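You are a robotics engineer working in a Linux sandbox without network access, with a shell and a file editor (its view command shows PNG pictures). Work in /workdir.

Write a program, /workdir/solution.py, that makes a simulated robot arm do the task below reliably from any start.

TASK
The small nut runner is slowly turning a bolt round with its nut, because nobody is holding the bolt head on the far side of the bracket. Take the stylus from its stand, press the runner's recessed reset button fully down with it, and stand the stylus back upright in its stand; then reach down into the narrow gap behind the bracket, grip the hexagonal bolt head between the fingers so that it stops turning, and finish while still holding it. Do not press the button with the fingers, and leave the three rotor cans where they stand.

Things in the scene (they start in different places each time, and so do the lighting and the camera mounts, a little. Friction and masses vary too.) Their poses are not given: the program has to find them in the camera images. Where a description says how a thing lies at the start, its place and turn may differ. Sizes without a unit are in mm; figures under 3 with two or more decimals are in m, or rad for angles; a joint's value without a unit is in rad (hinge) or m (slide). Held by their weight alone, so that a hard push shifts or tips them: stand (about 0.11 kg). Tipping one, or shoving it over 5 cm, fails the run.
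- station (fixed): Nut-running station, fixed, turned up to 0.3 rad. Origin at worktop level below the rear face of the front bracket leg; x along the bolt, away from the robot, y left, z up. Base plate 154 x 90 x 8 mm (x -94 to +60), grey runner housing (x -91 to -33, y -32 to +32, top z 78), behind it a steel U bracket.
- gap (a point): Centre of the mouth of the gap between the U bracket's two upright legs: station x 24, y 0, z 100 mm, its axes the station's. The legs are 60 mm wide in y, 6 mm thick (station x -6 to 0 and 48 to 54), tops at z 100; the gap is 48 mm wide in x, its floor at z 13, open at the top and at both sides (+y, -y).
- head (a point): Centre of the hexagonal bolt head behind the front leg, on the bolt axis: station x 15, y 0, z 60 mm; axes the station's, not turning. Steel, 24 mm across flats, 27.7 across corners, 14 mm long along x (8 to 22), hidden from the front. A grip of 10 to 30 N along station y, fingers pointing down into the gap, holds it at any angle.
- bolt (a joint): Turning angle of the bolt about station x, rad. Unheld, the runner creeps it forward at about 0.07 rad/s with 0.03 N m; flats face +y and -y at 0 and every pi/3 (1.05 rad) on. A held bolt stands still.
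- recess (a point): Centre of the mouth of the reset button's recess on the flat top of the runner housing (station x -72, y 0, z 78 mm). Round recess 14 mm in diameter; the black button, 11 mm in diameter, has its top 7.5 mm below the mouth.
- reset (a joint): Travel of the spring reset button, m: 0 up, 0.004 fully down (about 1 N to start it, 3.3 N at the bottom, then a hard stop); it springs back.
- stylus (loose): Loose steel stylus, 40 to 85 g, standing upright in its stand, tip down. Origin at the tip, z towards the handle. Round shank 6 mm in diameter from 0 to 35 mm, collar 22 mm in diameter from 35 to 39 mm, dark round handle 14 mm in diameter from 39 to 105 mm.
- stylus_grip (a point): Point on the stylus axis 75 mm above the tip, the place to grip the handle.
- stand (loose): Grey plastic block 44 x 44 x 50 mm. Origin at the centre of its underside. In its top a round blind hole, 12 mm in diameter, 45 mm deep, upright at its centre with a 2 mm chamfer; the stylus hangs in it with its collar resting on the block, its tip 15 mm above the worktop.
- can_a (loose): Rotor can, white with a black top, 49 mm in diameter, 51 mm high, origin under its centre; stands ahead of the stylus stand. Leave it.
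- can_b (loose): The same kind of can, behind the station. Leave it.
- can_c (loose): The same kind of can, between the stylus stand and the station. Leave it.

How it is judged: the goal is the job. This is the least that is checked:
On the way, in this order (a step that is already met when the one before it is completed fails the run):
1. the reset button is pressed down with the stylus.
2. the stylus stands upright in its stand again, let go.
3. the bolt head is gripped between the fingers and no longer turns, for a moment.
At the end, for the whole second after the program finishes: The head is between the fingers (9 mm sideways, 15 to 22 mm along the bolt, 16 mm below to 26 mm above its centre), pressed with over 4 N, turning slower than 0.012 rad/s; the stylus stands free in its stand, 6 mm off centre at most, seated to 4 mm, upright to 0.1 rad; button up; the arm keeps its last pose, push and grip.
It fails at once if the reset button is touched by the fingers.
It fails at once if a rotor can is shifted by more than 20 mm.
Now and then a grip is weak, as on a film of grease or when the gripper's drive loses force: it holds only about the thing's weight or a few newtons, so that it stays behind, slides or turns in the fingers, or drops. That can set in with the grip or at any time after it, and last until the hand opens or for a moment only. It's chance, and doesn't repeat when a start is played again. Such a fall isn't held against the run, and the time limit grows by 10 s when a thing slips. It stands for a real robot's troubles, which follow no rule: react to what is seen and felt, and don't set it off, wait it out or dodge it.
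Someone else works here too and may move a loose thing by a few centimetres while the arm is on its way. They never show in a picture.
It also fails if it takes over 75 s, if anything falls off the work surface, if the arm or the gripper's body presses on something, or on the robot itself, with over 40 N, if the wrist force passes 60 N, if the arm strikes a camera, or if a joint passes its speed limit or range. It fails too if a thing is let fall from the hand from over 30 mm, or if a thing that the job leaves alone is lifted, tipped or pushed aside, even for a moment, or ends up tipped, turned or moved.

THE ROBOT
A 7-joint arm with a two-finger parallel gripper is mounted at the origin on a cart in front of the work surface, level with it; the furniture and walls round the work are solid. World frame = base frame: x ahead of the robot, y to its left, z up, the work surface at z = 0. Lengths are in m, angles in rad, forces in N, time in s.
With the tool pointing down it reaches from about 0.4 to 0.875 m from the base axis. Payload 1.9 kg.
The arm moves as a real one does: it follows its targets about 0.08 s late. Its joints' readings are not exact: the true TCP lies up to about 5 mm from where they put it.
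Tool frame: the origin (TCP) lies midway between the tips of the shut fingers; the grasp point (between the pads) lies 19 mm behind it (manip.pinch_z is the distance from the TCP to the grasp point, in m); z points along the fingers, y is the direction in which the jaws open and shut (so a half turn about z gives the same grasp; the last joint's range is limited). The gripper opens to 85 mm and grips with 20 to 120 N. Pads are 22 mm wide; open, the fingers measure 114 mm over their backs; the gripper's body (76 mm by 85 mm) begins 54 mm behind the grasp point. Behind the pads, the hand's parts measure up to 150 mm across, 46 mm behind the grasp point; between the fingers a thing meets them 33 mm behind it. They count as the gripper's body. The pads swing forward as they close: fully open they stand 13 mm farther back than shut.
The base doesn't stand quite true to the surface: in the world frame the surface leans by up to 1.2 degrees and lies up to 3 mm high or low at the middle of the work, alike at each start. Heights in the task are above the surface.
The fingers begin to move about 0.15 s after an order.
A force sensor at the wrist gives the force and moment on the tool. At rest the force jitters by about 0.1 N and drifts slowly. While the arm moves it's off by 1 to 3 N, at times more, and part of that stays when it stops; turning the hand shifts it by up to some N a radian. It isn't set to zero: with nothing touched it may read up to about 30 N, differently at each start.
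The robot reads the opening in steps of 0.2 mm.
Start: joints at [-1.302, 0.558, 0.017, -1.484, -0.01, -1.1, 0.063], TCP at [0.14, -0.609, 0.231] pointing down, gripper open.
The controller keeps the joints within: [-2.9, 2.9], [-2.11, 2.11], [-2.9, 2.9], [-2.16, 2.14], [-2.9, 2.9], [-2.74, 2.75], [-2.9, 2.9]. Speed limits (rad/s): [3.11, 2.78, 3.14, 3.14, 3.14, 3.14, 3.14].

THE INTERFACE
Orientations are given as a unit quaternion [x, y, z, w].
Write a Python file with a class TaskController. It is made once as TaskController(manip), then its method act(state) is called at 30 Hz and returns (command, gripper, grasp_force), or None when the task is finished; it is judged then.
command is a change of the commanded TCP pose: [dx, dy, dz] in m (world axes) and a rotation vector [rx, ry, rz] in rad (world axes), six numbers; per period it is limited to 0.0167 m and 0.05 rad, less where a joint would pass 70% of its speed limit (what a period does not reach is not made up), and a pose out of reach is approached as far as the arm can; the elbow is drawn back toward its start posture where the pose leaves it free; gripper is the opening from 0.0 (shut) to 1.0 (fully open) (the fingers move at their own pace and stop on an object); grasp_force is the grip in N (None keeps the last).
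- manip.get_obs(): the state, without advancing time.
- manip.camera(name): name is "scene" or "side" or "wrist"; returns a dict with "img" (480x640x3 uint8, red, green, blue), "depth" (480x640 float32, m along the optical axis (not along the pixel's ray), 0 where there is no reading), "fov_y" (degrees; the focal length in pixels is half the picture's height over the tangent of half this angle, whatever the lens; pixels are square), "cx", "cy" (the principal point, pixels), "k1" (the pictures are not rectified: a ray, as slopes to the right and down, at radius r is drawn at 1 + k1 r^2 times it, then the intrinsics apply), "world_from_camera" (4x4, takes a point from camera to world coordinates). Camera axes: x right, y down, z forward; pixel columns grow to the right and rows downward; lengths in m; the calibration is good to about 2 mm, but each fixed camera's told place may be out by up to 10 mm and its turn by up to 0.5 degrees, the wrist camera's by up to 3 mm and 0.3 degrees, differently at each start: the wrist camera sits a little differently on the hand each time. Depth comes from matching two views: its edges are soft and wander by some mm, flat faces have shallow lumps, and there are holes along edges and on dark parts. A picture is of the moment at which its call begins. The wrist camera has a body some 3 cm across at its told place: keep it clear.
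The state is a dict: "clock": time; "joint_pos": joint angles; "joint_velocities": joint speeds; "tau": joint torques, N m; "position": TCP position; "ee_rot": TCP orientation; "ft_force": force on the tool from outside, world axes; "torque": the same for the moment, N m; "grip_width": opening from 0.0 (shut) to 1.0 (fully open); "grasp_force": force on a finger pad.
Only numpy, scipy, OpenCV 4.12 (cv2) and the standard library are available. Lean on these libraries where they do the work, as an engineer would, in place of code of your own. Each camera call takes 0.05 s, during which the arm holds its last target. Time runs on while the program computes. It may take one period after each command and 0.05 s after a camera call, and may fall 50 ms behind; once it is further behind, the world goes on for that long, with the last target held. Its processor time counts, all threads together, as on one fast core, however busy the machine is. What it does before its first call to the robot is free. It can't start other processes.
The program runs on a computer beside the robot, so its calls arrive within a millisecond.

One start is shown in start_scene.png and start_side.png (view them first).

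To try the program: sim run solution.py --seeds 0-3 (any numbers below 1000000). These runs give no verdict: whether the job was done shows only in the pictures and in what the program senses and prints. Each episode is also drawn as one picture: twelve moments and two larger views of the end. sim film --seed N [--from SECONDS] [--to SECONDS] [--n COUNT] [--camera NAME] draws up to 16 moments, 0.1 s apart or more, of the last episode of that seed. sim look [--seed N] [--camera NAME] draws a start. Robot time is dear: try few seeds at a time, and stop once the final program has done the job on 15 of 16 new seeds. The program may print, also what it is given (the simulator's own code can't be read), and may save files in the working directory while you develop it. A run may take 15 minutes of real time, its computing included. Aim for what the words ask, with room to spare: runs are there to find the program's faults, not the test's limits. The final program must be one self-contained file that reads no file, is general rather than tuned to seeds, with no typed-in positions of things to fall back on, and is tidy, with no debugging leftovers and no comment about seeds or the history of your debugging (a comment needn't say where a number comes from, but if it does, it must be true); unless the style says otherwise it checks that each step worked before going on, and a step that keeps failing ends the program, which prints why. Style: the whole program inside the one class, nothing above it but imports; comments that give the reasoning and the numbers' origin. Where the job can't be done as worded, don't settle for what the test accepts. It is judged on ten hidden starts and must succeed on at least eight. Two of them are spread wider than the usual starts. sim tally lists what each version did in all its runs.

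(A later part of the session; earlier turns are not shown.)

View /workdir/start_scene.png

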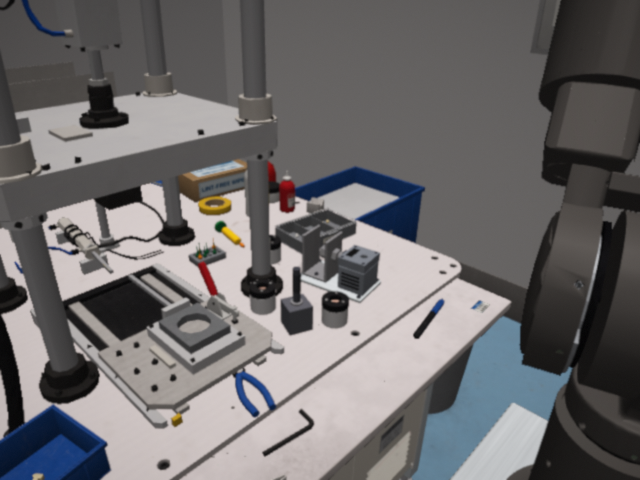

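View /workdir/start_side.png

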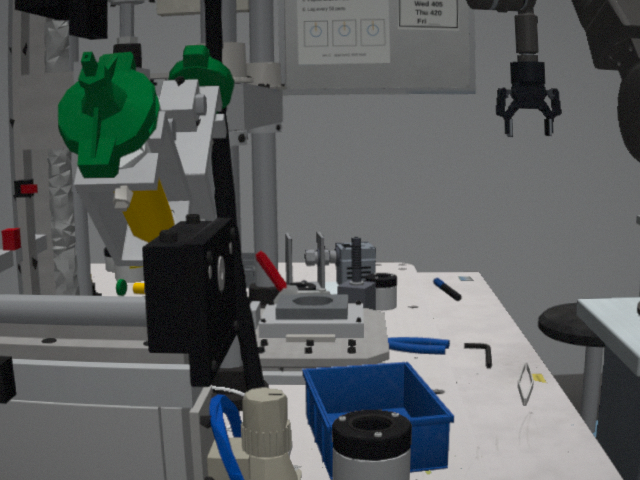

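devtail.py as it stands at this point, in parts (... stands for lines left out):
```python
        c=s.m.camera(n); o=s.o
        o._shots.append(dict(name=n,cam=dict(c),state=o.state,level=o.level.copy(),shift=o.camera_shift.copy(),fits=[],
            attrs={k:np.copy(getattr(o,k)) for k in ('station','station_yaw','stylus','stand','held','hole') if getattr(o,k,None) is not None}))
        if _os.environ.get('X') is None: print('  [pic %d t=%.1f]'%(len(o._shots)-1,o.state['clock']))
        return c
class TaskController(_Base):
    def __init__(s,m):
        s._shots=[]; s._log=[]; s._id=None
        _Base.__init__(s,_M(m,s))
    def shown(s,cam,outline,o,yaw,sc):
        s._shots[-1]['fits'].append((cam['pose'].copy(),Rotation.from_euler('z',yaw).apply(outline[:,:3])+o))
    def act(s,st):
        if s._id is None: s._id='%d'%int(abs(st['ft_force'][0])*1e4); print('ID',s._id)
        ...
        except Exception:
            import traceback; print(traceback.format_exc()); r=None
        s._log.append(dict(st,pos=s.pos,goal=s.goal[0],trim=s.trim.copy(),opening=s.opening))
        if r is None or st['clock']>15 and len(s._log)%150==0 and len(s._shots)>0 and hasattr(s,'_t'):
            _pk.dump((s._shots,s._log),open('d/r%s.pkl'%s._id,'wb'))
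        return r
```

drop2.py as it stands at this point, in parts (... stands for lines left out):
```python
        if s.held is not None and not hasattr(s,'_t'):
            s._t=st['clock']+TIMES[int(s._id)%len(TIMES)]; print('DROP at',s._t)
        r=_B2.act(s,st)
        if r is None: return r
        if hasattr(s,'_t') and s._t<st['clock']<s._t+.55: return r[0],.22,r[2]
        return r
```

```bash
cd /workdir; cp solution.py old.py; cat > solution.py <<'E'
import cv2
import numpy as np
from scipy.optimize import least_squares, minimize
from scipy.spatial import cKDTree
from scipy.spatial.transform import Rotation


class TaskController:
    """Presses the reset button with the stylus, stands the stylus back and holds the bolt head.

    The scene camera finds the station and the stand roughly and maps the tall furniture. Every
    fine position comes from the wrist camera just before it is used, so that the arm's own
    position error drops out and a stand that has been moved is followed.

    The steps are generators that yield one command per period. They work in the world frame
    levelled to the work surface. Sizes of things are the task's; lengths are in m unless noted.
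    """

    DT = 1 / 30
    UP = np.array([0.0, 0.0, 1.0])
    STROKE = 0.085

    # Speeds, m/s. The arm gives only about 1 mm per 25 N and stops 0.08 s late, so contact is
    # sought at TOUCH (about 15 N); an unexpected one at GENTLE stays under the 60 N limit.
    FAST, CARRY, GENTLE, TOUCH = 0.3, 0.15, 0.02, 0.009

    # Openings: 9 mm a side round the bolt head (15 mm round the handle), 6 mm a side in clutter.
    WIDE, NARROW = 0.045, 0.026
    # The handle is 14 mm thick: fingers closer than this hold nothing.
    EMPTY = 0.006

    STAND_TOP = 0.050
    SEATED = 0.015  # height of the stylus tip when the collar rests on the stand
    CLEAR = 0.118  # height of the carried tip: 18 mm over the bracket's legs
    RECESS = np.array([-0.072, 0.0, 0.078])
    # Grasp point for the bolt head, station frame. At x 21 the pads cover 12 mm of the head's
    # 14 mm and the knuckles stay near the middle of the gap; at z 66 the pads reach 13 mm below
    # the bolt's axis and the knuckles hardly dip below the legs' tops.
    HEAD_GRASP = np.array([0.021, 0.0, 0.066])
    # Shifts of the hand that uncover a stand which has been moved behind the fingers.
    SEARCH = np.array([(0, 0, 0), (0, 0, 0.06), (-0.04, 0.04, 0.06), (-0.04, -0.05, 0.06)])

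    # Clearance: more than AMPLE earns a posture nothing; under TIGHT rules it out.
    AMPLE, TIGHT = 0.035, 0.004

    class Failed(Exception):
        """A step cannot be completed; the text says why."""

    class Lost(Exception):
        """The stylus has left the fingers."""

    def __init__(self, manip):
        self.manip = manip
        self.pinch = np.array([0.0, 0.0, -manip.pinch_z])
        self.rays = {}
        self.level = np.eye(4)  # world frame to levelled frame
        self.camera_shift = np.zeros(3)  # wrist camera's true place less its told one, tool frame
        self.opening, self.grip_force = self.STROKE, 50.0
        self.trim, self.trail = np.zeros(6), []
        self.held = None  # the stylus in the tool frame: tip x, tip z, tilt about y
        self.slipped = self.pressed = False
        self.steps = self.job()

    def act(self, state):
        self.sense(state)
        try:
            return next(self.steps), self.opening / self.STROKE, self.grip_force
        except StopIteration:
            print(f"Done at {state['clock']:.1f} s: button pressed, stylus in its stand, bolt held.")
        except self.Failed as why:
            print(f"Stopped at {state['clock']:.1f} s: {why}.")
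        return None

    def sense(self, state):
        turn = Rotation.from_matrix(self.level[:3, :3])
        self.state = state
        self.pos = turn.apply(state["position"]) + self.level[:3, 3]
        self.rot = turn * Rotation.from_quat(state["ee_rot"])
        self.force = turn.apply(state["ft_force"])
        self.width = state["grip_width"] * self.STROKE

    def note(self, text):
        print(f"{self.state['clock']:.1f} s: {text}.")

    # ------------------------------------------------------------------ the job

    def job(self):
        self.goal = self.sent = (self.pos, self.rot)
        yield from self.survey()
        # Each round begins by looking at the stand, which also checks the round before it.
        for _ in range(7):
            stylus = yield from self.look_at_stand()
            if stylus is not None and self.pressed:
                break
            try:
                if stylus is None:
                    yield from self.pick_up_fallen()
                elif not (yield from self.take_from_stand(stylus)):
                    continue
                # A grip that has slipped is not trusted: the stylus goes back and is taken anew.
                if not self.pressed and not self.slipped:
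                    yield from self.press_button()
                yield from self.put_back()
            except self.Lost:
                self.note("the stylus has left the fingers")
                self.last_seen = self.pos
                # It may stand right below the shut fingers, so any descent is cut short.
                self.goal, self.trail = (self.pos + 0.005 * self.UP, self.goal[1]), []
                yield from self.wait(0.2)
                yield from self.let_go(self.WIDE)
        else:
            raise self.Failed("repeated tries did not get the button pressed and the stylus back in its stand")
        yield from self.hold_bolt()

    def survey(self):
        """Finds the station and the stand, maps the furniture and calibrates the wrist camera."""
        scene = self.picture("scene")
        self.find_level(scene)
        middle, half = (0.62, 0.0), np.array([0.26, 0.65])  # all that the arm can reach ahead of it
        score, rough, self.station_yaw = self.match_station(scene, middle, half, 0.004, np.arange(-3, 4) * 0.15)
        if score < 0.2:
            raise self.Failed("the scene camera does not show the station")
        score, stand, _ = self.match_stylus(scene, middle, half, 0.004)
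        if score < 0.4:
            raise self.Failed("the scene camera does not show the stylus in its stand")
        self.station = rough
        self.map_obstacles(scene, np.zeros(3))

        self.opening = 0.0
        view = self.on_station([-0.03, 0.05, 0.22])
        rot = self.choose(view, self.pinch, self.stylus_hands())
        yield from self.put(self.pinch, view, rot, self.FAST)
        yield from self.settle(0.003)
        cam = self.picture("wrist")
        self.calibrate_camera(cam)
        self.find_level(cam)
        yaws = self.station_yaw + np.arange(-5, 6) * 0.04
        score, self.station, self.station_yaw = self.match_station(cam, rough, 0.04, 0.002, yaws)
        if score < 0.35:
            raise self.Failed("the wrist camera does not confirm the station")
        self.fit_station(cam)

        # Both cameras have seen the station, which tells how far out the scene camera is.
        error = (self.station - rough) * [1, 1, 0]
        self.last_seen = self.stand = stand + error
        self.map_obstacles(scene, error)
        points = self.solid_points(cam)
        self.round_station = points[np.linalg.norm((points - self.stand)[:, :2], axis=1) > 0.05]

    def look_at_stand(self):
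        """Finds the stand anew. Returns the tip of the stylus if that stands in it, else None."""
        self.opening = self.WIDE
        rot = self.choose(self.stand + 0.092 * self.UP, self.pinch, self.stylus_hands(), 0.07, self.fixtures)
        for shift in self.SEARCH:
            # The fingertips hover 23 mm above the top of a standing stylus.
            yield from self.put(self.pinch, self.stand + 0.162 * self.UP + shift, rot, self.FAST)
            yield from self.settle()
            self.stand_view = self.picture("wrist")
            if self.find_stand(self.stand_view):
                return self.find_standing_stylus(self.stand_view)
        raise self.Failed("the stand is not to be seen")

    def take_from_stand(self, stylus):
        """Grips and lifts the stylus. Returns False if it was not where it had been seen."""
        grasp = 0.077 * self.UP  # leaves 5 mm between the handle's end and the palm
        rot = self.choose(stylus + grasp, self.pinch, self.stylus_hands(), 0.07, self.fixtures)

        def look_again(tolerance):
            yield from self.settle(0.0012)
            cam = self.picture("wrist")
            now = self.find_standing_stylus(cam) if self.find_stand(cam) else None
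            return now if now is not None and np.linalg.norm(now - stylus) < tolerance else None

        yield from self.put(self.pinch, stylus + 0.135 * self.UP, rot, self.CARRY)
        stylus = yield from look_again(0.006)
        # The fingertips pass the handle's end gently, in case it has been moved under them.
        if (stylus is not None
                and (yield from self.put(self.pinch, stylus + 0.116 * self.UP, rot, self.GENTLE, guard=5))
                and (yield from self.put(self.pinch, stylus + grasp, rot, 0.05, guard=6))):
            stylus = yield from look_again(0.003)
            if stylus is not None:
                yield from self.grip_stylus(stylus, self.angles(rot)[1])
                yield from self.lift(self.CLEAR)
                yield from self.check_hold()
                return True
        self.note("the stylus is not where it was seen")
        yield from self.let_go(self.WIDE)
        return False

    def press_button(self):
        """Presses until the hard stop is felt and the tip is seen that deep, or the grip slips."""
        recess = self.on_station(self.RECESS)
        for _ in range(3):
            rot = self.choose(recess, self.tip, self.upright_hands(), 0.04, self.fixtures)
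            yield from self.put(self.tip, np.r_[recess[:2], self.CLEAR], rot, self.CARRY)
            self.fit_station((yield from self.check_hold()))
            recess = self.on_station(self.RECESS)
            if not self.slipped:
                yield from self.put(self.tip, recess + 0.009 * self.UP, rot, 0.05, guard=5)
                yield from self.check_hold()
            if not self.slipped:
                # The spring takes 3.3 N, so 6 N is the hard stop, 11.5 mm below the mouth.
                rest = self.force
                stopped = not (yield from self.put(self.tip, recess - 0.016 * self.UP, rot, self.TOUCH, guard=6))
                yield from self.wait(0.3)
                push, depth = (self.force - rest)[2], self.tip_depth(recess)
                self.pressed = stopped and push > 4.5 and depth > 0.010
                self.note(f"pushed with {push:.0f} N, tip {depth * 1000:.1f} mm down the recess")
            yield from self.lift(self.CLEAR, 0.012)
            if self.pressed or self.slipped:
                return
        raise self.Failed("the button did not go fully down in three presses")

    def put_back(self):
        """Lowers the stylus into its stand until the collar rests, and lets go."""
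        for _ in range(3):
            rot = yield from self.align_over_stand()
            mouth = self.stand + self.STAND_TOP * self.UP
            if (yield from self.put(self.tip, mouth - 0.005 * self.UP, rot, self.TOUCH, guard=3)):
                self.measure_hold(self.picture("wrist"))
                # The collar lands when the tip is 35 mm down.
                if (yield from self.put(self.tip, mouth - 0.030 * self.UP, rot, self.GENTLE, guard=3)):
                    yield from self.put(self.tip, mouth - 0.039 * self.UP, rot, self.TOUCH, guard=2)
            yield from self.relax()
            if self.tip_depth(mouth) > 0.028:
                yield from self.let_go(self.WIDE)
                return
            self.note("the stylus did not enter the hole")
            yield from self.lift(self.CLEAR)
        raise self.Failed("the stylus did not go into its stand in three tries")

    def align_over_stand(self):
        """Brings the tip 8 mm above the hole, as confirmed by a picture that shows both."""
        shifts, near = list(self.SEARCH), False
        for _ in range(10):
            aim, (x, z, tilt) = self.stand, self.held
            rot = self.choose(aim + self.SEATED * self.UP, self.tip, self.upright_hands(), 0.10, self.fixtures)
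            if near:
                yield from self.put(self.tip, aim + 0.085 * self.UP, rot, 0.08, guard=8)
                yield from self.put(self.tip, aim + 0.058 * self.UP, rot, 0.03, guard=5)
            else:
                # A hand that leans far must stand back for the camera to see what is below the tip.
                view, yaw = np.r_[aim[:2], self.CLEAR] + shifts[0], self.angles(rot)[0]
                view[:2] += 1.2 * (view[2] - self.STAND_TOP) * max(0.0, tilt - 0.2) * np.array([np.cos(yaw), np.sin(yaw)])
                yield from self.lift(self.CLEAR)
                yield from self.put(self.tip, view, rot, self.CARRY)
            found = self.find_stand((yield from self.check_hold()))
            moved = np.linalg.norm(self.stand - aim)
            # Sliding along its own axis keeps the stylus in line; sliding across it or turning does not.
            across = (self.held[0] - x) * np.cos(tilt) - (self.held[1] - z) * np.sin(tilt)
            if near and found and moved < 0.003 and abs(across) < 0.002 and abs(self.held[2] - tilt) < 0.04:
                return rot
            if not found and not near:
                shifts.pop(0)
                if not shifts:
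                    raise self.Failed("the stand is not to be seen")
            near = found and (not near or moved < 0.01)
        raise self.Failed("the stylus and the stand's hole would not stay in line")

    def hold_bolt(self):
        """Reaches into the gap and grips the head, anew if the grip is weak or the bolt turns."""
        self.opening = self.WIDE
        for _ in range(3):
            grasp = self.on_station(self.HEAD_GRASP)
            rot = self.choose(grasp, self.pinch, self.head_hands(), 0.09)
            back = rot.apply([0, 0, -1])
            yield from self.put(self.pinch, grasp + 0.095 * back, rot, self.FAST)
            yield from self.settle()
            self.fit_station(self.picture("wrist"))
            grasp = self.on_station(self.HEAD_GRASP)
            yield from self.put(self.pinch, grasp + 0.062 * back, rot, 0.08)  # fingertips just above the legs
            if ((yield from self.put(self.pinch, grasp + 0.012 * back, rot, 0.035, guard=6))
                    and (yield from self.put(self.pinch, grasp, rot, 0.015, guard=6))):
                for _ in range(4):
                    yield from self.settle()
                    yield from self.grip(0.027, 25.0)
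                    yield from self.relax()
                    if (yield from self.bolt_is_held()):
                        return
                    self.note("the grip does not hold the bolt")
                    yield from self.open_fingers(self.WIDE)
                    yield from self.put(self.pinch, grasp, rot, self.GENTLE, guard=6)
            self.note("backing out of the gap")
            yield from self.relax()
            yield from self.put(self.pinch, grasp + 0.095 * back, rot, 0.035)
        raise self.Failed("the bolt head could not be gripped and stopped")

    def bolt_is_held(self):
        """Watches the top of the head for 1.4 s; unheld, it would drift sideways by over 1 mm."""
        step, radius = 0.25, 12.5  # mm
        patch = np.stack(np.meshgrid(np.arange(10, 24, step), np.arange(-9, 9, step), 60 + radius), -1)
        points = self.on_station(patch.reshape(-1, 3) / 1000).reshape(-1, patch.shape[1], 3)
        before = None
        for pause in (0.2, 0.7, 0.7):
            yield from self.wait(pause)
            view = self.sample(self.picture("wrist"), "shade", points)[0]
            if self.state["grasp_force"] < 15 or not 0.021 < self.width < 0.030:
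                return False
            if before is not None:
                # Optical flow across the bolt, turned into rad/s; the free bolt makes 0.07.
                slope, change = np.gradient(view + before[0], axis=0) / 2, view - before[0]
                drift = ((change - change.mean()) * slope).sum() / (slope ** 2).sum() * step
                rate = abs(drift) / radius / (self.state["clock"] - before[1])
                if rate > 0.008 or abs(self.width - before[2]) > 0.0003:
                    return False
            before = view, self.state["clock"], self.width
        self.note(f"the bolt is held with {self.state['grasp_force']:.0f} N and turns {rate:.3f} rad/s")
        return True

    # ------------------------------------------------------- the stylus in the hand

    @property
    def tip(self):
        """The tip of the held stylus in the tool frame; the pads centre it in y."""
        return np.array([self.held[0], 0.0, self.held[1]])

    def tip_depth(self, mouth):
        """How far the tip is below a point, measured afresh in case the stylus has slid."""
        self.measure_hold(self.picture("wrist"))
        return (mouth - self.pos - self.rot.apply(self.tip))[2]

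    def grip_stylus(self, tip, tilt):
        x, _, z = self.rot.inv().apply(tip - self.pos)
        yield from self.grip(0.014, 50.0)
        self.held, self.slipped = np.array([x, z, tilt]), False

    def check_hold(self):
        yield from self.settle()
        cam = self.picture("wrist")
        self.measure_hold(cam)
        return cam

    def lift(self, height, slowly=0.008):
        """Raises the tip to a height. The start is slow, as the arm swerves 4 mm on a quick one."""
        pos, rot = self.goal
        rise = height - (pos + rot.apply(self.tip))[2]
        if rise > 0.003:
            yield from self.move(pos + min(rise, slowly) * self.UP, rot, self.GENTLE)
            yield from self.move(pos + rise * self.UP, rot, 0.1)

    def let_go(self, width):
        """Opens the fingers and rises until they clear a standing stylus (120 mm) by 25 mm."""
        self.held = None
        yield from self.relax()
        yield from self.open_fingers(width)
        pos, rot = self.goal
        yield from self.move(np.r_[pos[:2], max(pos[2], 0.145)], rot, 0.1)

    # ------------------------------------------------------------ a fallen stylus

    def pick_up_fallen(self):
        """Ends with the stylus held so that it can be stood upright.

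        A lying stylus is taken with the hand leaning 45 degrees over its handle; leaning as far
        the other way then makes it upright. Where there is no room for that, it is first taken
        from above and laid down where there is.
        """
        for _ in range(4):
            tip, axis, points = yield from self.search_stylus()
            points = points[self.stylus_distance(points, tip, axis) > 0.009]
            clutter = cKDTree(np.vstack([self.thinned(points[points[:, 2] > 0.009], 0.003), self.fixtures.data]))
            work, rot, tilt, usable = self.plan_pick_up(tip, axis, clutter)
            self.opening = self.NARROW
            yield from self.move(work + 0.12 * self.UP, rot, self.FAST)
            yield from self.settle()
            yield from self.move(work + 0.045 * self.UP, rot, 0.1)
            if not (yield from self.move(work + 0.012 * self.UP, rot, 0.03, guard=6)):
                yield from self.let_go(self.NARROW)
                continue
            # The pads go down until they touch the bench, then leave room for their forward swing.
            if not (yield from self.move(work, rot, self.TOUCH, guard=2)):
                yield from self.move(self.pos + 0.0015 * self.UP, rot, self.GENTLE)
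            yield from self.grip_stylus(tip, tilt)
            yield from self.lift(max(0.14, tip[2] + 0.04))
            yield from self.check_hold()
            self.slipped = False  # it is expected to settle a little between the closing pads
            if usable:
                return
            yield from self.lay_down(points, clutter)
        raise self.Failed("the fallen stylus could not be picked up")

    def search_stylus(self):
        """Looks along the way it was carried until two pictures agree that it lies still.

        Returns its tip, its axis and the points seen round about.
        """
        recess = self.on_station(self.RECESS)
        places = [self.last_seen, (self.stand + recess) / 2, recess - [0, 0.06, 0],
                  self.stand + [0, 0.05, 0], self.on_station([0.03, 0.05, 0])]
        self.opening = 0.0
        seen, found = [self.round_station, self.solid_points(self.stand_view)], None
        for _ in range(9):
            if found is not None:
                place = np.r_[(found[0] + 0.06 * found[1])[:2], 0.21]
            elif places:
                place = np.r_[places.pop(0)[:2], 0.25]
            else:
                break
            yield from self.put(self.pinch, place, self.choose(place, self.pinch, self.stylus_hands()), self.FAST)
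            yield from self.settle(0.004)
            cam = self.picture("wrist")
            seen.append(self.solid_points(cam))
            before, found = found, self.find_fallen_stylus(cam)
            if found is not None and before is not None and np.linalg.norm(found[0] - before[0]) < 0.005:
                return *found, np.vstack(seen)
        raise self.Failed("the stylus is neither in its stand nor to be seen on the bench")

    @staticmethod
    def low_grip(lean):
        """The tool point to put on the axis of a lying stylus: 10 mm above the pads' lowest corner."""
        x = 0.006 * np.sin(lean)
        z = ((0.011 - abs(x)) * np.sin(abs(lean)) - 0.010) / np.cos(lean)
        return np.stack(np.broadcast_arrays(x, 0.0, z), -1)

    def plan_pick_up(self, tip, axis, clutter):
        """Returns a TCP pose, the stylus's tilt in the hand, and whether that lets it be stood upright."""
        yaw, slope = np.arctan2(-axis[1], -axis[0]), np.arccos(axis[2])
        spots = (0.068, 0.058, 0.080, 0.094)  # along the handle, its centre of mass first
        grips = [(along, yaw, np.clip(tilt - slope, -0.9, 0.3), 0.0) for along in spots for tilt in (0.75, 0.88, 0.4)]
        grips += [(along, side, lean, roll) for lean in (0.0, -0.3, 0.3) for roll in (0.0, -0.2, 0.2)
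                  for along in spots + (0.053,) for side in (yaw, yaw % (2 * np.pi) - np.pi)]
        along, yaws, leans, rolls = np.array(grips).T
        rots = self.hand(yaws, leans, rolls)
        work = tip + along[:, None] * axis - rots.apply(self.low_grip(leans))
        down = rots.inv().apply(-axis)
        tilts = np.arctan2(down[:, 0], down[:, 2])
        usable = (tilts > -0.2) & (tilts < 0.95)  # leaning further would bring the camera down to the cans
        room = self.room(work, rots, 0.12, clutter, self.NARROW)
        merit = usable + np.minimum(room, 0.02) - 0.04 * abs(rolls) - 0.3 * abs(along - spots[0])
        best = self.pick(room, merit, "the fallen stylus lies where the fingers do not fit")
        return work[best], rots[best], tilts[best], usable[best]

    def lay_down(self, points, clutter):
        x, z, tilt = self.held
        middle = np.array([x - 0.068 * np.sin(tilt), 0.0, z - 0.068 * np.cos(tilt)])
        spot, rot = self.plan_lay_down(middle, points, clutter)
        yield from self.put(middle, spot + 0.12 * self.UP, rot, self.CARRY)
        yield from self.put(middle, spot + 0.03 * self.UP, rot, 0.1)
        if (yield from self.put(middle, spot + 0.008 * self.UP, rot, 0.03, guard=5)):
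            yield from self.put(middle, spot - 0.003 * self.UP, rot, self.TOUCH, guard=2)
        self.last_seen = spot
        yield from self.let_go(self.NARROW)

    def plan_lay_down(self, middle, points, clutter):
        """Finds a flat, free bed for the stylus from which a leaning hand can take it again."""
        cell, corner = 0.004, self.pos[:2] - 0.4
        index = tuple(np.clip((points[:, :2] - corner) / cell, 0, 199).astype(int).T)
        high, low = np.full((200, 200), -1.0), np.full((200, 200), 1.0)
        np.maximum.at(high, index, points[:, 2])
        np.minimum.at(low, index, points[:, 2])
        disc = cv2.getStructuringElement(cv2.MORPH_ELLIPSE, (11, 11))
        seen = cv2.morphologyEx((high > -1).astype(np.uint8), cv2.MORPH_CLOSE, disc) > 0
        high, low = cv2.dilate(high, disc), cv2.erode(low, disc)
        bare = seen & (high - low < 0.008) & (abs(high) < 0.02)
        cells = np.argwhere(bare[20:180:3, 20:180:3]) * 3 + 20
        spots = np.c_[corner + (cells + 0.5) * cell, (high + low)[tuple(cells.T)] / 2 + 0.011]
        spots, yaws = np.repeat(spots, 18, 0), np.tile(np.arange(18) * 0.3 - 2.7, len(spots))
        ahead = np.c_[np.cos(yaws), np.sin(yaws)]
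        bed = spots[:, None, :2] + np.arange(-0.04, 0.07, 0.015)[:, None] * ahead[:, None]
        free = bare[tuple(((bed - corner) / cell).astype(int).T)].all(0)
        # The elbow's limit keeps the wrist, about 0.22 m behind a leaning hand, 0.44 m from the base axis.
        free &= (np.linalg.norm(spots[:, :2], axis=1) > 0.44) & (np.linalg.norm(spots[:, :2] - 0.22 * ahead, axis=1) > 0.44)
        if not free.any():
            raise self.Failed("there is no free patch of bench to turn the stylus on")
        spots, yaws, tilt = spots[free], yaws[free], self.held[2]
        flat = self.hand(yaws if tilt > 0 else yaws % (2 * np.pi) - np.pi, tilt - np.sign(tilt) * np.pi / 2)
        aslant = self.hand(yaws, -0.75)
        lay, take = spots - flat.apply(middle), spots - aslant.apply(self.low_grip(-0.75))
        # The hand alone is quick to check; only the most promising beds get the whole arm checked.
        rough = np.min([self.hand_room(tree, *pose, self.NARROW) for tree in (clutter, self.furniture)
                        for pose in ((lay, flat), (take, aslant))], 0)
        few = np.argsort(0.01 * np.linalg.norm(spots - self.pos, axis=1) - np.minimum(rough, 0.012))[:200]
        room = np.minimum(self.room(lay[few], flat[few], 0.12, clutter, self.NARROW),
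                          self.room(take[few], aslant[few], 0.12, clutter, self.NARROW, whole_way=False))
        turn = abs(self.angles(flat[few])[:, 0] - self.angles(self.rot)[0])
        best = few[self.pick(room, room - 0.002 * turn, "there is no room to turn the fallen stylus round")]
        return spots[best], flat[best]

    # --------------------------------------------------------------------- motion

    def send(self, pos, rot, trimmed=0.0):
        """One period's command towards a pose.

        Joint friction leaves the arm a millimetre or two off. On the `trimmed` axes that error,
        taken against the goal of three periods ago for the arm's lag, is integrated away.
        """
        self.goal = (pos, rot)
        self.trail = self.trail[-2:] + [self.goal]
        past_pos, past_rot = self.trail[0]
        self.trim += 0.08 * trimmed * np.r_[past_pos - self.pos, (past_rot * self.rot.inv()).as_rotvec()]
        step = np.array([pos + self.trim[:3] - self.sent[0],
                         (Rotation.from_rotvec(self.trim[3:]) * rot * self.sent[1].inv()).as_rotvec()])
        step /= max(1.0, *(np.linalg.norm(step, axis=1) / [0.016, 0.048]))  # just inside the limits per period
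        self.sent = (self.sent[0] + step[0], Rotation.from_rotvec(step[1]) * self.sent[1])
        return (step @ self.level[:3, :3]).ravel()

    def wait(self, seconds):
        for _ in range(round(seconds / self.DT)):
            yield self.send(*self.goal)

    def settle(self, tolerance=0.002):
        """Waits, 1.5 s at most, until the arm rests near its goal."""
        still = 0
        for tick in range(45):
            before = self.pos
            off = np.linalg.norm(self.goal[0] - self.pos) > tolerance
            yield self.send(*self.goal, float(off and tick > 3))
            still = still + 1 if not off and np.linalg.norm(self.pos - before) < 0.0003 else 0
            if still >= 3:
                return

    def relax(self):
        """Stops pushing: the place where the arm is becomes its goal."""
        self.goal, self.trail = (self.pos, self.goal[1]), []
        yield from self.wait(0.1)

    def move(self, pos, rot, speed, guard=None):
        """Moves straight, with ramps. Stops and returns False if the force changes by `guard` N."""
        start, start_rot = self.goal
        length = np.linalg.norm(pos - start)
        turn = 10 * abs(np.diff(self.angles(self.blend(start_rot, rot, np.linspace(0, 1, 11))), axis=0)).max(0)
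        cruise = max(length / speed, np.linalg.norm(turn / [1.25, 1.0, 1.0]), self.DT)  # those are rad/s
        ramp = (length / 0.6 + np.linalg.norm(turn) / 3) / cruise  # at 0.6 m/s2 and 3 rad/s2
        ramp = min(ramp, np.sqrt(ramp * cruise))
        steps = np.convolve(np.ones(int(np.ceil(cruise / self.DT))), np.ones(max(2, round(ramp / self.DT))))
        shares = np.r_[0, np.cumsum(steps) / steps.sum()]
        # Slow moves are the fine vertical ones: they are kept on their line, but not trimmed along it.
        trimmed = np.array([1, 1, 0, 1, 1, 1]) * float(speed <= 0.05)
        rest, tick = self.force, 0.0
        while tick < len(shares) - 1:
            # The controller drops what would take a joint past about 2 rad/s, so slow down before that.
            tick += np.clip(2.5 - abs(self.state["joint_velocities"]).max() / 0.8, 0.3, 1.0)
            share = np.interp(tick, np.arange(len(shares)), shares)
            yield self.send(start + share * (pos - start), self.blend(start_rot, rot, share), trimmed)
            if self.held is not None and self.width < self.EMPTY:
                raise self.Lost
            if guard and np.linalg.norm(self.force - rest) > guard:
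                return False
        return True

    def put(self, tool_point, place, rot, speed, guard=None):
        """Like move, for any point of the tool frame."""
        return (yield from self.move(place - rot.apply(tool_point), rot, speed, guard))

    def open_fingers(self, width):
        self.opening = width
        yield from self.wait(0.2)  # they begin to move 0.15 s after the order
        widths = []
        while len(widths) < 4 or (np.ptp(widths[-4:]) > 0.0003 and len(widths) < 45):
            yield self.send(*self.goal)
            widths.append(self.width)

    def grip(self, size, force):
        """Closes slowly round a thing of known size, giving way upward as the pads swing forward."""
        self.grip_force, rest = force, self.force
        for self.opening in np.arange(min(self.width, size + 0.007), size - 0.007, -0.0009):
            give = np.clip((self.force - rest)[2] - 5, 0, 15) * 0.00002
            yield self.send(self.goal[0] + give * self.UP, self.goal[1])
        yield from self.open_fingers(0.0)

    # ----------------------------------------------------- postures and clearance

    @staticmethod
    def hand(yaw, lean=0.0, roll=0.0):
        """Fingers down, camera towards `yaw`; `lean` tips the wrist that way, `roll` to its right."""
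        return Rotation.from_euler("ZYX", np.stack(np.broadcast_arrays(yaw, lean, np.pi + roll), -1))

    @staticmethod
    def angles(rot):
        """Yaw, lean and roll of a hand orientation."""
        return (rot * Rotation.from_euler("x", np.pi)).as_euler("ZYX")

    def blend(self, start, end, share):
        """Turns within the last joint's range, coming upright in a long turn so the wrist swings less."""
        start, end = self.angles(start), self.angles(end)
        power = 1 + 0.8 * np.clip(abs(end[..., 0] - start[0]) - 0.5, 0, 2.5)
        lean, roll = (start[i] * (1 - share) ** power + end[..., i] * share ** power for i in (1, 2))
        return self.hand(start[0] + share * (end[..., 0] - start[0]), lean, roll)

    def stylus_hands(self):
        """Postures, with their costs, for an empty hand over the stylus.

        Any lean keeps the pads flat on the handle; 0.15 rad shows the camera the tip past the collar.
        """
        now = self.angles(self.goal[1])[0]
        yaw, lean = (a.ravel() for a in np.meshgrid(np.r_[now, np.arange(-2.9, 0.6, 0.33)], [0.0, 0.15, 0.3, 0.45]))
        return self.hand(yaw, lean), 0.03 * abs(lean - 0.15) + 0.004 * abs(yaw - now)

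    def upright_hands(self):
        """Postures that make the held stylus upright."""
        now = self.angles(self.goal[1])[0]
        yaw = np.r_[now, np.arange(-3.0, 2.6, 0.25)]
        return self.hand(yaw, self.held[2]), 0.008 * abs(yaw - now)

    def head_hands(self):
        """Postures for the gap. Rolling about the bolt's axis takes the wrist away from the press."""
        roll = np.arange(-2, 8) * 0.05
        return self.hand(self.station_yaw, 0.0, roll), 0.04 * abs(roll)

    def choose(self, place, tool_point, hands, rise=0.0, low=None):
        """The best of `hands` for bringing a tool point down to a place from `rise` above it."""
        rots, cost = hands
        room = self.room(place - rots.apply(tool_point), rots, rise, low, self.WIDE)
        return rots[self.pick(room, room - cost, "no posture keeps the arm clear of the furniture")]

    def pick(self, room, merit, excuse):
        if room.max() <= self.TIGHT:
            raise self.Failed(excuse)
        return np.argmax(np.where(room > self.TIGHT, merit, -np.inf))

    def room(self, work, rots, rise, low, width, whole_way=True):
        """For each TCP pose, the least clearance on the way there; negative if it is out of reach."""
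        above = work + rise * self.UP
        path = [(self.pos + share * (above - self.pos), self.blend(self.goal[1], rots, share))
                for share in np.arange(1, 8) / 7] + [(work, rots)]
        first = 0 if whole_way else len(path) - 2
        rooms = [np.full(len(work), self.AMPLE)] + [self.hand_room(self.furniture, *pose, width) for pose in path[first:]]
        # The elbow swings out in a quick move and is then drawn back, so both extremes are checked.
        for swing in (False, True):
            q = np.tile(self.state["joint_pos"], (len(work), 1))
            for step, pose in enumerate(path):
                q, reached = self.solve(q, *pose, swing)
                if step >= first:
                    rooms.append(np.where(reached, self.arm_room(q), -1.0))
        if low is not None:
            # Low things are measured by the wrist camera, about three times as well as the furniture.
            rooms += [3 * self.hand_room(low, work + height * self.UP, rots, width) for height in np.arange(0, rise, 0.015)]
        return np.min(rooms, 0)

    def hand_room(self, obstacles, pos, rot, width):
        """Clearance of balls (x, y, z, radius; mm) that roughly wrap the fingers, body, camera and flange."""
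        half = width * 500
        finger = [(5, half + 4, -6, 7), (-5, half + 4, -6, 7), (0, half + 5, -22, 12), (0, half + 8, -40, 15),
                  (0, half + 18, -56, 15), (0, half / 2 + 37, -76, 15), (0, 54, -98, 16), (0, half, -68, 21)]
        body = [(20, 0, -90, 26), (-20, 0, -90, 26), (0, 0, -110, 46), (0, 0, -145, 46), (72, 11, -142, 24),
                (0, 0, -190, 32), (0, 0, -230, 32), (0, 0, -270, 32)]
        balls = np.array(finger + [(x, -y, z, r) for x, y, z, r in finger] + body) / 1000
        centres = pos[:, None] + np.einsum("nij,kj->nki", rot.as_matrix(), balls[:, :3])
        return (obstacles.query(centres, distance_upper_bound=0.09)[0] - balls[:, 3]).min(1)

    def arm_room(self, q):
        """Clearance of the forearm and the wrist from the furniture.

        The fixed cameras show the wrist as a drum 84 mm thick that reaches 126 mm to the tool's left.
        """
        axes, points, _, _ = self.links(q)
        drum = axes[:, None, 5] * np.array([0.054, 0.01, -0.04])[:, None]
        forearm = -axes[:, None, 4] * np.arange(0.06, 0.3, 0.05)[:, None]
        centres = (points[:, None, 5] + np.concatenate([drum, forearm], 1)) @ self.level[:3, :3].T + self.level[:3, 3]
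        return self.furniture.query(centres, distance_upper_bound=0.09)[0].min(1) - 0.053

    @staticmethod
    def links(q):
        """Joint axes, points on them, TCP and tool axes. The lengths were fitted to the arm's readings."""
        offsets = {1: (0, 0.090, 0.5098), 3: (0, -0.0698, 0.3957), 5: (0, -0.054, 0.3224)}
        y, z = np.eye(3)[1:]
        frame, point = np.eye(3), np.tile([0, 0, 0.3014], (len(q), 1))
        axes, points = [], []
        for j, axis in enumerate((z, y, z, -y, z, -y, z)):
            frame = frame @ Rotation.from_rotvec(q[:, j, None] * axis).as_matrix()
            axes.append(frame @ axis)
            points.append(point)
            point = point + frame @ offsets.get(j, (0, 0, 0))
        return np.stack(axes, 1), np.stack(points, 1), point, frame * [-1, -1, 1]

    def solve(self, q, pos, rot, swing):
        """Joint angles near q for each TCP pose, and whether the pose is reached within the limits."""
        to_world = Rotation.from_matrix(self.level[:3, :3]).inv()
        pos, rot, q = to_world.apply(pos - self.level[:3, 3]), to_world * rot, q.copy()
        if not swing:
            q[:, 2] *= 0.6
        for _ in range(5):
            axes, points, tcp, frame = self.links(q)
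            error = np.c_[pos - tcp, (rot * Rotation.from_matrix(frame).inv()).as_rotvec()]
            jac = np.concatenate([np.cross(axes, tcp[:, None] - points), axes], 2)
            jac[:, 2] *= swing
            q += (jac @ np.linalg.solve(jac.transpose(0, 2, 1) @ jac + 1e-4 * np.eye(6), error[..., None]))[..., 0]
        limits = np.array([2.9, 2.11, 2.9, 2.14, 2.9, 2.74, 2.9]) - 0.06
        return q, (np.linalg.norm(error, axis=1) < 0.005) & (abs(q) < limits).all(1)

    def map_obstacles(self, scene, error):
        """The furniture is whatever stands higher than the stylus; the fixtures are the station's parts."""
        p = scene["points"][::2]
        p = p[(p[:, 2] > 0.14) & (p[:, 0] > 0.4) & (np.linalg.norm(p[:, :2] - self.station[:2], axis=1) < 0.7)]
        cells, count = np.unique(np.round(p / 0.01).astype(np.int16), axis=0, return_counts=True)
        p = cells[count >= 4] * 0.01  # stray points along edges are sparser than this
        # Things have an unseen back, and those that leave the top of the picture go on upward.
        away = (p - scene["pose"][:3, 3]) * [1, 1, 0]
        p = np.vstack([p, p + 0.025 * away / np.linalg.norm(away, axis=1, keepdims=True)])
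        p = np.vstack([p] + [p[p[:, 2] > 0.42] + rise * self.UP for rise in (0.06, 0.12, 0.18)])
        self.furniture = cKDTree(p + error)
        housing, legs = np.mgrid[-91:-32:8, -32:33:8, 6:79:8], np.mgrid[-3:52:54, -30:31:6, 10:101:6]
        self.fixtures = cKDTree(self.on_station(np.hstack([housing.reshape(3, -1), legs.reshape(3, -1)]).T / 1000))

    def on_station(self, point):
        return self.station + Rotation.from_euler("z", self.station_yaw).apply(point)

    # ------------------------------------------------------------------- pictures

    def picture(self, name):
        """A camera's picture, with its corrected pose, its points and its smoothed brightness."""
        self.sense(self.manip.get_obs())
        cam = self.manip.camera(name)
        cam["focal"] = 240 / np.tan(np.radians(cam["fov_y"]) / 2)
        if name not in self.rays:
            drawn = (np.dstack(np.meshgrid(np.arange(640.0), np.arange(480.0))) - [cam["cx"], cam["cy"]]) / cam["focal"]
            slope = drawn
            for _ in range(6):
                slope = drawn / (1 + cam["k1"] * (slope ** 2).sum(2, keepdims=True))
            self.rays[name] = np.dstack([slope, np.ones((480, 640))]).astype(np.float32)
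        pose = cam["pose"] = self.level @ cam["world_from_camera"]
        if name == "wrist":
            pose[:3, 3] += self.rot.apply(self.camera_shift)
        valid = cam["depth"] > 0
        cam["points"] = (self.rays[name][valid] * cam["depth"][valid, None]) @ pose[:3, :3].T + pose[:3, 3]
        cam["shade"] = cv2.GaussianBlur(cam["img"].astype(np.float32).mean(2), (0, 0), 0.8)
        cam["point_shade"] = cam["shade"][valid]
        return cam

    @staticmethod
    def sample(cam, layer, points):
        """A layer's values where a 2-D array of points is drawn, and those points' own depths."""
        local = (points - cam["pose"][:3, 3]) @ cam["pose"][:3, :3]
        slope = local[..., :2] / local[..., 2:]
        pixel = slope * (1 + cam["k1"] * (slope ** 2).sum(-1, keepdims=True)) * cam["focal"] + [cam["cx"], cam["cy"]]
        values = cv2.remap(cam[layer], pixel.astype(np.float32), None, cv2.INTER_LINEAR, borderMode=cv2.BORDER_REPLICATE)
        return values, local[..., 2]

    @staticmethod
    def solid_points(cam):
        """A wrist picture's points without the fingers and without the veils that soft edges hang in the air."""
        depth, valid = cam["depth"], cam["depth"] > 0
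        spread = cv2.dilate(depth, np.ones((3, 3))) - cv2.erode(np.where(valid, depth, 9), np.ones((3, 3)))
        near_hand = cv2.dilate((valid & (depth < 0.17)).astype(np.uint8), np.ones((25, 25)))
        return cam["points"][((spread < 0.012) & (near_hand == 0))[valid]][::2]

    @staticmethod
    def thinned(points, cell):
        index = np.round(points / cell).astype(np.int64)
        return points[np.unique(index @ [1 << 32, 1 << 16, 1], return_index=True)[1]]

    @staticmethod
    def bench_shade(cam):
        """The bench's brightness, against which "dark" is judged whatever the lighting."""
        return np.median(cam["point_shade"][abs(cam["points"][:, 2]) < 0.015])

    def find_level(self, cam):
        """Fits the work surface (RANSAC, then least squares) and levels the working frame to it."""
        p = cam["points"][::7]
        reach = np.hypot(p[:, 0], p[:, 1])
        p = p[(abs(p[:, 2]) < 0.03) & (reach > 0.4) & (reach < 0.875)]
        design = np.c_[p[:, :2], np.ones(len(p))]
        trios = np.random.default_rng(0).integers(len(p), size=(150, 3))
        planes = (np.linalg.pinv(design[trios]) @ p[trios, 2:])[..., 0]
        plane = planes[(abs(planes @ design[::5].T - p[::5, 2]) < 0.002).sum(1).argmax()]
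        for _ in range(3):
            flat = abs(design @ plane - p[:, 2]) < 0.0025
            plane = np.linalg.lstsq(design[flat], p[flat, 2], rcond=None)[0]
        turn, shift = Rotation.from_rotvec([-plane[1], plane[0], 0]), -plane[2] * self.UP
        change = np.vstack([np.c_[turn.as_matrix(), shift], [0, 0, 0, 1]])
        self.level = change @ self.level
        self.sense(self.state)
        self.goal, self.sent = ((turn.apply(pos) + shift, turn * rot) for pos, rot in (self.goal, self.sent))
        self.trail = []
        cam["pose"], cam["points"] = change @ cam["pose"], turn.apply(cam["points"]) + shift

    def calibrate_camera(self, cam):
        """Finds where the wrist camera sits from the side faces of the shut pads.

        These are at tool x 11 mm and centred on y 0. Their visible end is 4 mm short of the TCP,
        as found by touching the bench with them.
        """
        p = self.rot.inv().apply(cam["points"] - self.pos)
        p = p[(abs(p[:, 0] - 0.011) < 0.008) & (abs(p[:, 1]) < 0.012) & (abs(p[:, 2] + 0.012) < 0.022)]
        if len(p) < 300:
            raise self.Failed("the wrist camera does not show the shut fingers")
        face = np.median(p[(p[:, 2] < -0.008) & (abs(p[:, 1] - np.median(p[:, 1])) < 0.004), 0])
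        p = p[abs(p[:, 0] - face) < 0.0015]
        end = np.percentile(p[:, 2], 99.5)
        middle = np.percentile(p[p[:, 2] > end - 0.025, 1], [3, 97]).mean()
        self.camera_shift = np.array([0.011 - face, -middle, -0.004 - end])
        cam["points"] += self.rot.apply(self.camera_shift)
        cam["pose"][:3, 3] += self.rot.apply(self.camera_shift)

    # ------------------------------------------- rough places, from height templates

    @staticmethod
    def match(points, parts, yaws, centre, half, cell):
        """Slides a template over the plan view; returns the best score, place and yaw.

        A part (low, high, region, weight) scores its weight times the share of its region that
        holds points between those heights.
        """
        pad = 0.11  # the largest template's reach
        corner = np.asarray(centre[:2]) - half - pad
        size = np.ceil(2 * (np.zeros(2) + half + pad) / cell).astype(int)
        index = np.round((points[:, :2] - corner) / cell).astype(int)
        inside = ((index >= 0) & (index < size)).all(1)
        index, height = index[inside], points[inside, 2]
        layers = np.zeros((len(parts), *size), np.float32)
        for layer, (low, high, _, _) in zip(layers, parts):
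            layer[tuple(index[(height > low) & (height < high)].T)] = 1
        n = int(pad / cell)
        gx, gy = np.mgrid[-n:n + 1, -n:n + 1] * cell
        best = (-np.inf, None, None)
        for yaw in yaws:
            x, y = gx * np.cos(yaw) + gy * np.sin(yaw), gy * np.cos(yaw) - gx * np.sin(yaw)
            score = 0
            for layer, (_, _, region, weight) in zip(layers, parts):
                mask = region(x, y).astype(np.float32)
                score = score + cv2.matchTemplate(layer, mask * (weight / mask.sum()), cv2.TM_CCORR)
            peak = np.unravel_index(score.argmax(), score.shape)
            if score[peak] > best[0]:
                best = (score[peak], np.r_[corner + (np.array(peak) + n) * cell, 0.0], yaw)
        return best

    @staticmethod
    def box(x0, x1, half_width):
        return lambda x, y: (x > x0) & (x < x1) & (abs(y) < half_width)

    @staticmethod
    def ring(inner, outer):
        return lambda x, y: (np.hypot(x, y) >= inner) & (np.hypot(x, y) < outer)

    def match_station(self, cam, centre, half, cell, yaws):
        """The housing's top with nothing round it or above it, and the two legs' tops."""
        housing, around = self.box(-0.091, -0.033, 0.032), self.box(-0.103, -0.033, 0.044)
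        parts = [(0.070, 0.086, housing, 0.6),
                 (0.070, 0.086, lambda x, y: around(x, y) & ~housing(x, y), -0.5),
                 (0.088, 0.150, self.box(-0.091, -0.015, 0.032), -0.5),
                 (0.088, 0.108, self.box(-0.007, 0.001, 0.030), 0.2),
                 (0.088, 0.108, self.box(0.047, 0.055, 0.030), 0.2)]
        return self.match(cam["points"], parts, yaws, centre, half, cell)

    def match_stylus(self, cam, centre, half, cell):
        """A thin handle that ends at 120 mm, over the stand's top. A can scores 0.35 at most."""
        parts = [(0.095, 0.130, self.ring(0, 0.007), 0.65),
                 (0.042, 0.058, self.ring(0.010, 0.022), 0.35),
                 (0.075, 0.130, self.ring(0.013, 0.028), -1.0),
                 (0.135, 0.170, self.ring(0, 0.012), -0.5)]
        return self.match(cam["points"], parts, [0.0], centre, half, cell)

    # ------------------------------------------ fine places, from edges and surfaces

    @staticmethod
    def circle(centre, radius, count):
        """An outline: rows of a point and the normal there."""
        angle = np.arange(count) * 2 * np.pi / count
        normal = np.c_[np.cos(angle), np.sin(angle), np.zeros(count)]
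        return np.c_[centre + radius * normal, normal]

    @staticmethod
    def rectangle(x0, x1, half_width, z):
        xs, ys = np.arange(x0 + 0.002, x1 - 0.001, 0.002), np.arange(0.002 - half_width, half_width - 0.001, 0.002)
        return np.array([(x, y, z, 1, 0, 0) for x in (x0, x1) for y in ys]
                        + [(x, y, z, 0, 1, 0) for y in (-half_width, half_width) for x in xs])

    def fit_outline(self, cam, outline, origin, yaw, turn_step):
        """Lays an outline on the picture's edges, which are sharper than the depth's.

        Returns the refined origin and yaw and the contrast along the outline, 0 to 1.
        """
        def placed(turn):
            frame = Rotation.from_euler("z", yaw + turn)
            return frame.apply(outline[:, :3]) + origin, frame.apply(outline[:, 3:])

        def contrast(turn, shifts):
            points, normals = placed(turn)
            points = points + np.c_[shifts, np.zeros(len(shifts))][:, None]
            a, b = (self.sample(cam, "shade", points + side * normals)[0] for side in (0.0005, -0.0005))
            return np.tanh(abs(a - b) / (0.15 * (a + b) + 6)).mean(1)

        seen, expected = self.sample(cam, "depth", placed(0.0)[0][None])
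        outline = outline[((seen == 0) | (seen > expected - 0.012))[0]]  # less what the hand or stylus hides
        if len(outline) < 10:
            return origin, yaw, 0.0
        turns = np.arange(-2, 3) * turn_step
        shifts = np.mgrid[-5:6, -5:6].reshape(2, -1).T * 0.0007
        scores = np.array([contrast(turn, shifts) for turn in turns])
        i, j = np.unravel_index(scores.argmax(), scores.shape)
        lever = 0.05  # makes the turn a length like the shifts
        start = np.r_[shifts[j], turns[i] * lever]
        fit = minimize(lambda v: -contrast(v[2] / lever, v[None, :2])[0], start, method="Nelder-Mead",
                       options={"initial_simplex": start + 0.0004 * np.eye(4, 3), "xatol": 5e-5, "fatol": 1})
        return origin + np.r_[fit.x[:2], 0], yaw + fit.x[2] / lever, -fit.fun

    @staticmethod
    def face_offset(cam, centre, inner, outer, height):
        """How much higher than `height` a flat face is seen in a ring round a centre."""
        p = cam["points"][abs(cam["points"][:, 2] - height) < 0.007]
        radius = np.linalg.norm(p[:, :2] - centre[:2], axis=1)
        heights = p[(radius > inner) & (radius < outer), 2]
        return np.median(heights) - height if len(heights) > 50 else centre[2]

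    def fit_station(self, cam):
        """Refines the station's pose on the edges of the housing's top, the recess and the legs' tops."""
        origin = np.r_[self.station[:2], self.face_offset(cam, self.on_station([-0.064, 0, 0]), 0.016, 0.026, 0.078)]
        outline = np.vstack([self.rectangle(-0.091, -0.033, 0.032, 0.078), self.circle(self.RECESS, 0.007, 48),
                             self.rectangle(-0.006, 0.0, 0.030, 0.1), self.rectangle(0.048, 0.054, 0.030, 0.1)])
        origin, yaw, contrast = self.fit_outline(cam, outline, origin, self.station_yaw, 0.015)
        if contrast > 0.25:  # the station is fixed, so after a poor picture the last pose still holds
            self.station, self.station_yaw = origin, yaw

    def find_stand(self, cam):
        """Looks within 8 cm of where the stand was. The cans are as high, but their tops are black."""
        p = cam["points"][cam["point_shade"] > 0.27 * self.bench_shade(cam)]
        top, around = self.box(-0.022, 0.022, 0.022), self.box(-0.032, 0.032, 0.032)
        parts = [(0.044, 0.057, top, 1.0), (0.044, 0.057, lambda x, y: around(x, y) & ~top(x, y), -1.0)]
        score, place, yaw = self.match(p, parts, np.arange(10) * np.pi / 20, self.stand, 0.08, 0.002)
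        if score < 0.4:
            return False
        place[2] = self.face_offset(cam, place, 0.013, 0.021, self.STAND_TOP)
        outline = np.vstack([self.rectangle(-0.022, 0.022, 0.022, self.STAND_TOP), self.circle([0, 0, 0.048], 0.006, 24)])
        place, _, contrast = self.fit_outline(cam, outline, place, yaw, 0.05)
        if contrast > 0.35:
            self.stand = place
        return contrast > 0.35

    @staticmethod
    def stylus_distance(points, tip, axis):
        """Signed distance from the surface of the shank, collar and handle."""
        axis = axis / np.linalg.norm(axis, axis=-1, keepdims=True)
        along = ((points - tip) * axis).sum(-1)
        across = np.linalg.norm(points - tip - along[..., None] * axis, axis=-1)
        distance = np.inf
        for start, end, radius in ((0, 0.035, 0.003), (0.035, 0.039, 0.011), (0.039, 0.105, 0.007)):
            a, b = np.maximum(start - along, along - end), across - radius
            distance = np.minimum(distance, np.hypot(np.maximum(a, 0), np.maximum(b, 0)) + np.minimum(np.maximum(a, b), 0))
        return distance

    def find_standing_stylus(self, cam):
        """The stylus's tip if it is upright, seated and centred in the stand, else None."""
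        p = cam["points"] - self.stand
        p = p[(np.hypot(p[:, 0], p[:, 1]) < 0.018) & (p[:, 2] > 0.0525) & (p[:, 2] < 0.128)]
        if (p[:, 2] > 0.07).sum() < 200:
            return None
        p = p[::len(p) // 600 + 1]
        fit = least_squares(lambda v: self.stylus_distance(p, v[:3] + self.SEATED * self.UP, np.r_[v[3:], 1.0]),
                            np.zeros(5), loss="cauchy", f_scale=0.001, x_scale=[1, 1, 1, 15, 15], max_nfev=20)
        handle = fit.x[:2] + 0.075 * fit.x[3:]
        if ((abs(fit.fun) < 0.0015).mean() < 0.5 or np.hypot(*handle) > 0.005
                or abs(fit.x[2]) > 0.003 or np.hypot(*fit.x[3:]) > 0.08):
            return None
        return self.stand + np.r_[handle, self.SEATED]

    def measure_hold(self, cam):
        """Fits the stylus to the points in the plane between the pads, and notes a slip or a weak grip."""
        p = self.rot.inv().apply(cam["points"] - self.pos)
        p = p[(abs(p[:, 1]) < 0.003) & (np.hypot(p[:, 0], p[:, 2]) < 0.075)]
        if self.width < self.EMPTY or len(p) < 50:
            raise self.Lost
        p = p[::len(p) // 400 + 1]

        def distance(held):
            x, z, tilt = np.moveaxis(held[..., None, :], -1, 0)
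            return self.stylus_distance(p, np.stack([x, 0 * x, z], -1), -np.stack([np.sin(tilt), 0 * x, np.cos(tilt)], -1))

        # First the straight side of the handle that faces the camera, then the slide along it.
        tilt, side = (a.ravel() for a in np.meshgrid(self.held[2] + np.arange(-20, 21) * 0.04, np.arange(-20, 21) * 0.001))
        eye = self.rot.inv().apply(cam["pose"][:3, 3] - self.pos)
        surface = side + 0.0068 * np.sign(eye[0] * np.cos(tilt) - eye[2] * np.sin(tilt))
        across = np.outer(np.cos(tilt), p[:, 0]) - np.outer(np.sin(tilt), p[:, 2])
        best = (abs(across - surface[:, None]) < 0.001).sum(1).argmax()
        tilt, side, reach = tilt[best], side[best], np.arange(0.025, 0.11, 0.001)
        poses = np.c_[side * np.cos(tilt) + reach * np.sin(tilt), reach * np.cos(tilt) - side * np.sin(tilt), tilt + 0 * reach]
        start = poses[np.exp(-(distance(poses) / 0.001) ** 2).sum(1).argmax()]
        fit = least_squares(distance, start, loss="cauchy", f_scale=0.0007, x_scale=[1, 1, 15], max_nfev=15)
        if (abs(fit.fun) < 0.0015).sum() < 40:
            raise self.Failed("something is between the fingers, but it does not look like the stylus")
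        # The fit repeats to about 1 mm and 0.015 rad.
        if not self.slipped and ((abs(fit.x - self.held) > [0.004, 0.004, 0.08]).any() or self.state["grasp_force"] < 15):
            self.note("the grip on the stylus is weak or has slipped")
            self.slipped = True
        self.held = fit.x

    def find_fallen_stylus(self, cam):
        """The tip and axis of the stylus, however it lies or leans, or None."""
        p, eye = cam["points"], cam["pose"][:3, 3]
        darkness = 0.45 * self.bench_shade(cam)
        p = p[(cam["point_shade"] < darkness) & (p[:, 2] > -0.012) & (p[:, 2] < 0.18)]
        dark = self.thinned(p, 0.002)
        # Every dark, oblong patch may be the handle, either way round and at any place along it.
        tips, axes = [], []
        for group in cKDTree(dark).query_ball_point(self.thinned(dark, 0.008), 0.02):
            if len(group) < 40:
                continue
            spread, directions = np.linalg.eigh(np.cov(dark[group].T))
            if spread[2] > 2 * spread[1]:
                centre = dark[group].mean(0)
                centre += 0.005 * (centre - eye) / np.linalg.norm(centre - eye)
                for axis in (directions[:, 2], -directions[:, 2]):
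                    tips += [centre - along * axis for along in np.arange(0.052, 0.094, 0.003)]
                    axes += [axis] * (len(tips) - len(axes))
        if not tips:
            return None
        tips, axes = np.array(tips[:32000]), np.array(axes[:32000])  # cv2.remap takes no more rows
        best = self.stylus_likeness(cam, tips, axes, darkness).argmax()
        tip, axis = tips[best], axes[best]
        near = p[self.stylus_distance(p, tip, axis) < 0.004]
        near = near[::len(near) // 400 + 1]
        # The handle's surface fixes the axis; the slide along it is left to the likeness.
        fit = least_squares(lambda v: np.r_[self.stylus_distance(near, v[:3], v[3:]), v[3:] @ axis - 1, (v[:3] - tip) @ axis],
                            np.r_[tip, axis], loss="cauchy", f_scale=0.001, x_scale=[1, 1, 1, 15, 15, 15], max_nfev=20)
        axis = fit.x[3:] / np.linalg.norm(fit.x[3:])
        tips = fit.x[:3] + np.arange(-6, 7)[:, None] * 0.001 * axis
        scores = self.stylus_likeness(cam, tips, np.tile(axis, (len(tips), 1)), darkness)
        return (tips[scores > scores.max() - 0.02].mean(0), axis) if scores.max() > 0.45 else None

    def stylus_likeness(self, cam, tips, axes, darkness):
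        """For each pose, 0 to 1: a dark handle, a bright collar and a shank, with air round them."""
        facing = cam["pose"][:3, 3] - tips
        facing -= (facing * axes).sum(1, keepdims=True) * axes
        facing /= np.linalg.norm(facing, axis=1, keepdims=True)
        frame = np.stack([axes, facing, np.cross(axes, facing)], 1)

        def probe(alongs, towards_camera, sides):
            """At points given in mm: how far off the depth is (a hole counts as a match), and whether it is dark."""
            points = tips[:, None] + np.array([(a, towards_camera, b) for a in alongs for b in sides]) / 1000 @ frame
            seen, expected = self.sample(cam, "depth", points)
            return np.where(seen > 0, abs(seen - expected), 0.0), self.sample(cam, "shade", points)[0] < darkness

        off, dark = probe(range(43, 104, 4), 6, (-3, 0, 3))
        score = ((off < 0.003) & dark).mean(1)
        off, dark = probe([37], 8, (-7, -4, 4, 7))
        score *= 0.3 + 0.7 * ((off < 0.007) & ~dark).mean(1)
        score *= (probe(range(6, 28, 3), 3, [0])[0] < 0.008).mean(1)
        for air in ((range(12, 28, 3), 0, (-11, 11)), (range(6, 24, 3), 8, [0]),
                    (range(48, 104, 6), 4, (-13, 13)), ((110, 114), 7, (-3, 3))):
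            score *= 0.3 + 0.7 * (probe(*air)[0] > 0.004).mean(1)
        return score
E
python3 - <<'E'
s=open('devtail.py').read()
s=s.replace("        if _os.environ.get('X') is None: print('  [pic %d t=%.1f]'%(len(o._shots)-1,o.state['clock']))\n","")
s=s.replace('''    def shown(s,cam,outline,o,yaw,sc):
''','''    def pick(s,room,merit,e):
        i=_Base.pick(s,room,merit,e); s._rooms=getattr(s,'_rooms',[])+[round(float(room[i])*1000)]; return i
    def fit_outline(s,cam,outline,origin,yaw,t):
        r=_Base.fit_outline(s,cam,outline,origin,yaw,t); s.shown(cam,outline,*r); s._con=getattr(s,'_con',[])+[round(float(r[2]),2)]; return r
    def shown(s,cam,outline,o,yaw,sc):
''')
s=s.replace('''        if r is None or''','''        if r is None:
            q=np.array([l['joint_pos'] for l in s._log]); print('planned',s._rooms,'actual arm room %.0f'%(s.arm_room(q).min()*1000),'min contrast',min(s._con),'roll %.2f'%s.angles(s.rot)[2],s.camera_shift)
        if r is None or''')
open('devtail.py','w').write(s)
E
python3 - <<'E'
from off import *
for f in sorted(glob.glob('d/start*')):
    d=pickle.load(open(f,'rb')); t=T(m); m.s=dict(cam=d['scene'],state=d['st'])
    c=t.picture('scene'); t.goal=t.sent=(t.pos,t.rot); t.find_level(c)
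    b=t.match_stylus(c,(.62,0),np.array([.26,.65]),.004); p=c['points']; c['points']=p[(np.linalg.norm(p[:,:2]-b[1][:2],axis=1)>.03)]; b2=t.match_stylus(c,(.62,0),np.array([.26,.65]),.004)
    print('%.2f/%.2f'%(b[0],b2[0]),end=' ')
E
cat > dist.py <<'E'

_B2=TaskController
class TaskController(_B2):
    """stale stand estimates, as if it had been moved; and a check that a free bolt is seen to turn"""
    def _off(s,k):
        a=(int(s._id)%4+k)*np.pi/2+.5; return np.r_[.045*np.cos(a),.045*np.sin(a),0]*[.6 if np.cos(a)>0 else 1,1,1]
    def survey(s):
        yield from _B2.survey(s); s.stand=s.stand+s._off(0)
    def put_back(s):
        s.stand=s.stand+s._off(1); yield from _B2.put_back(s)
    def grip(s,size,force):
        if size>.02:
            patch=np.stack(np.meshgrid(np.arange(10,24,.25),np.arange(-9,9,.25),72.5),-1); P=s.on_station(patch.reshape(-1,3)/1000).reshape(-1,patch.shape[1],3)
            yield from s.wait(.5); a=s.sample(s.picture('wrist'),'shade',P)[0]; yield from s.wait(.7); b=s.sample(s.picture('wrist'),'shade',P)[0]
            sl,ch=np.gradient(a+b,axis=0)/2,b-a; print('free rate',abs(((ch-ch.mean())*sl).sum()/(sl**2).sum()*.25)/12.5/.75)
        yield from _B2.grip(s,size,force)
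E
sh run.sh 11-14 dist.py | grep -v drawn
```

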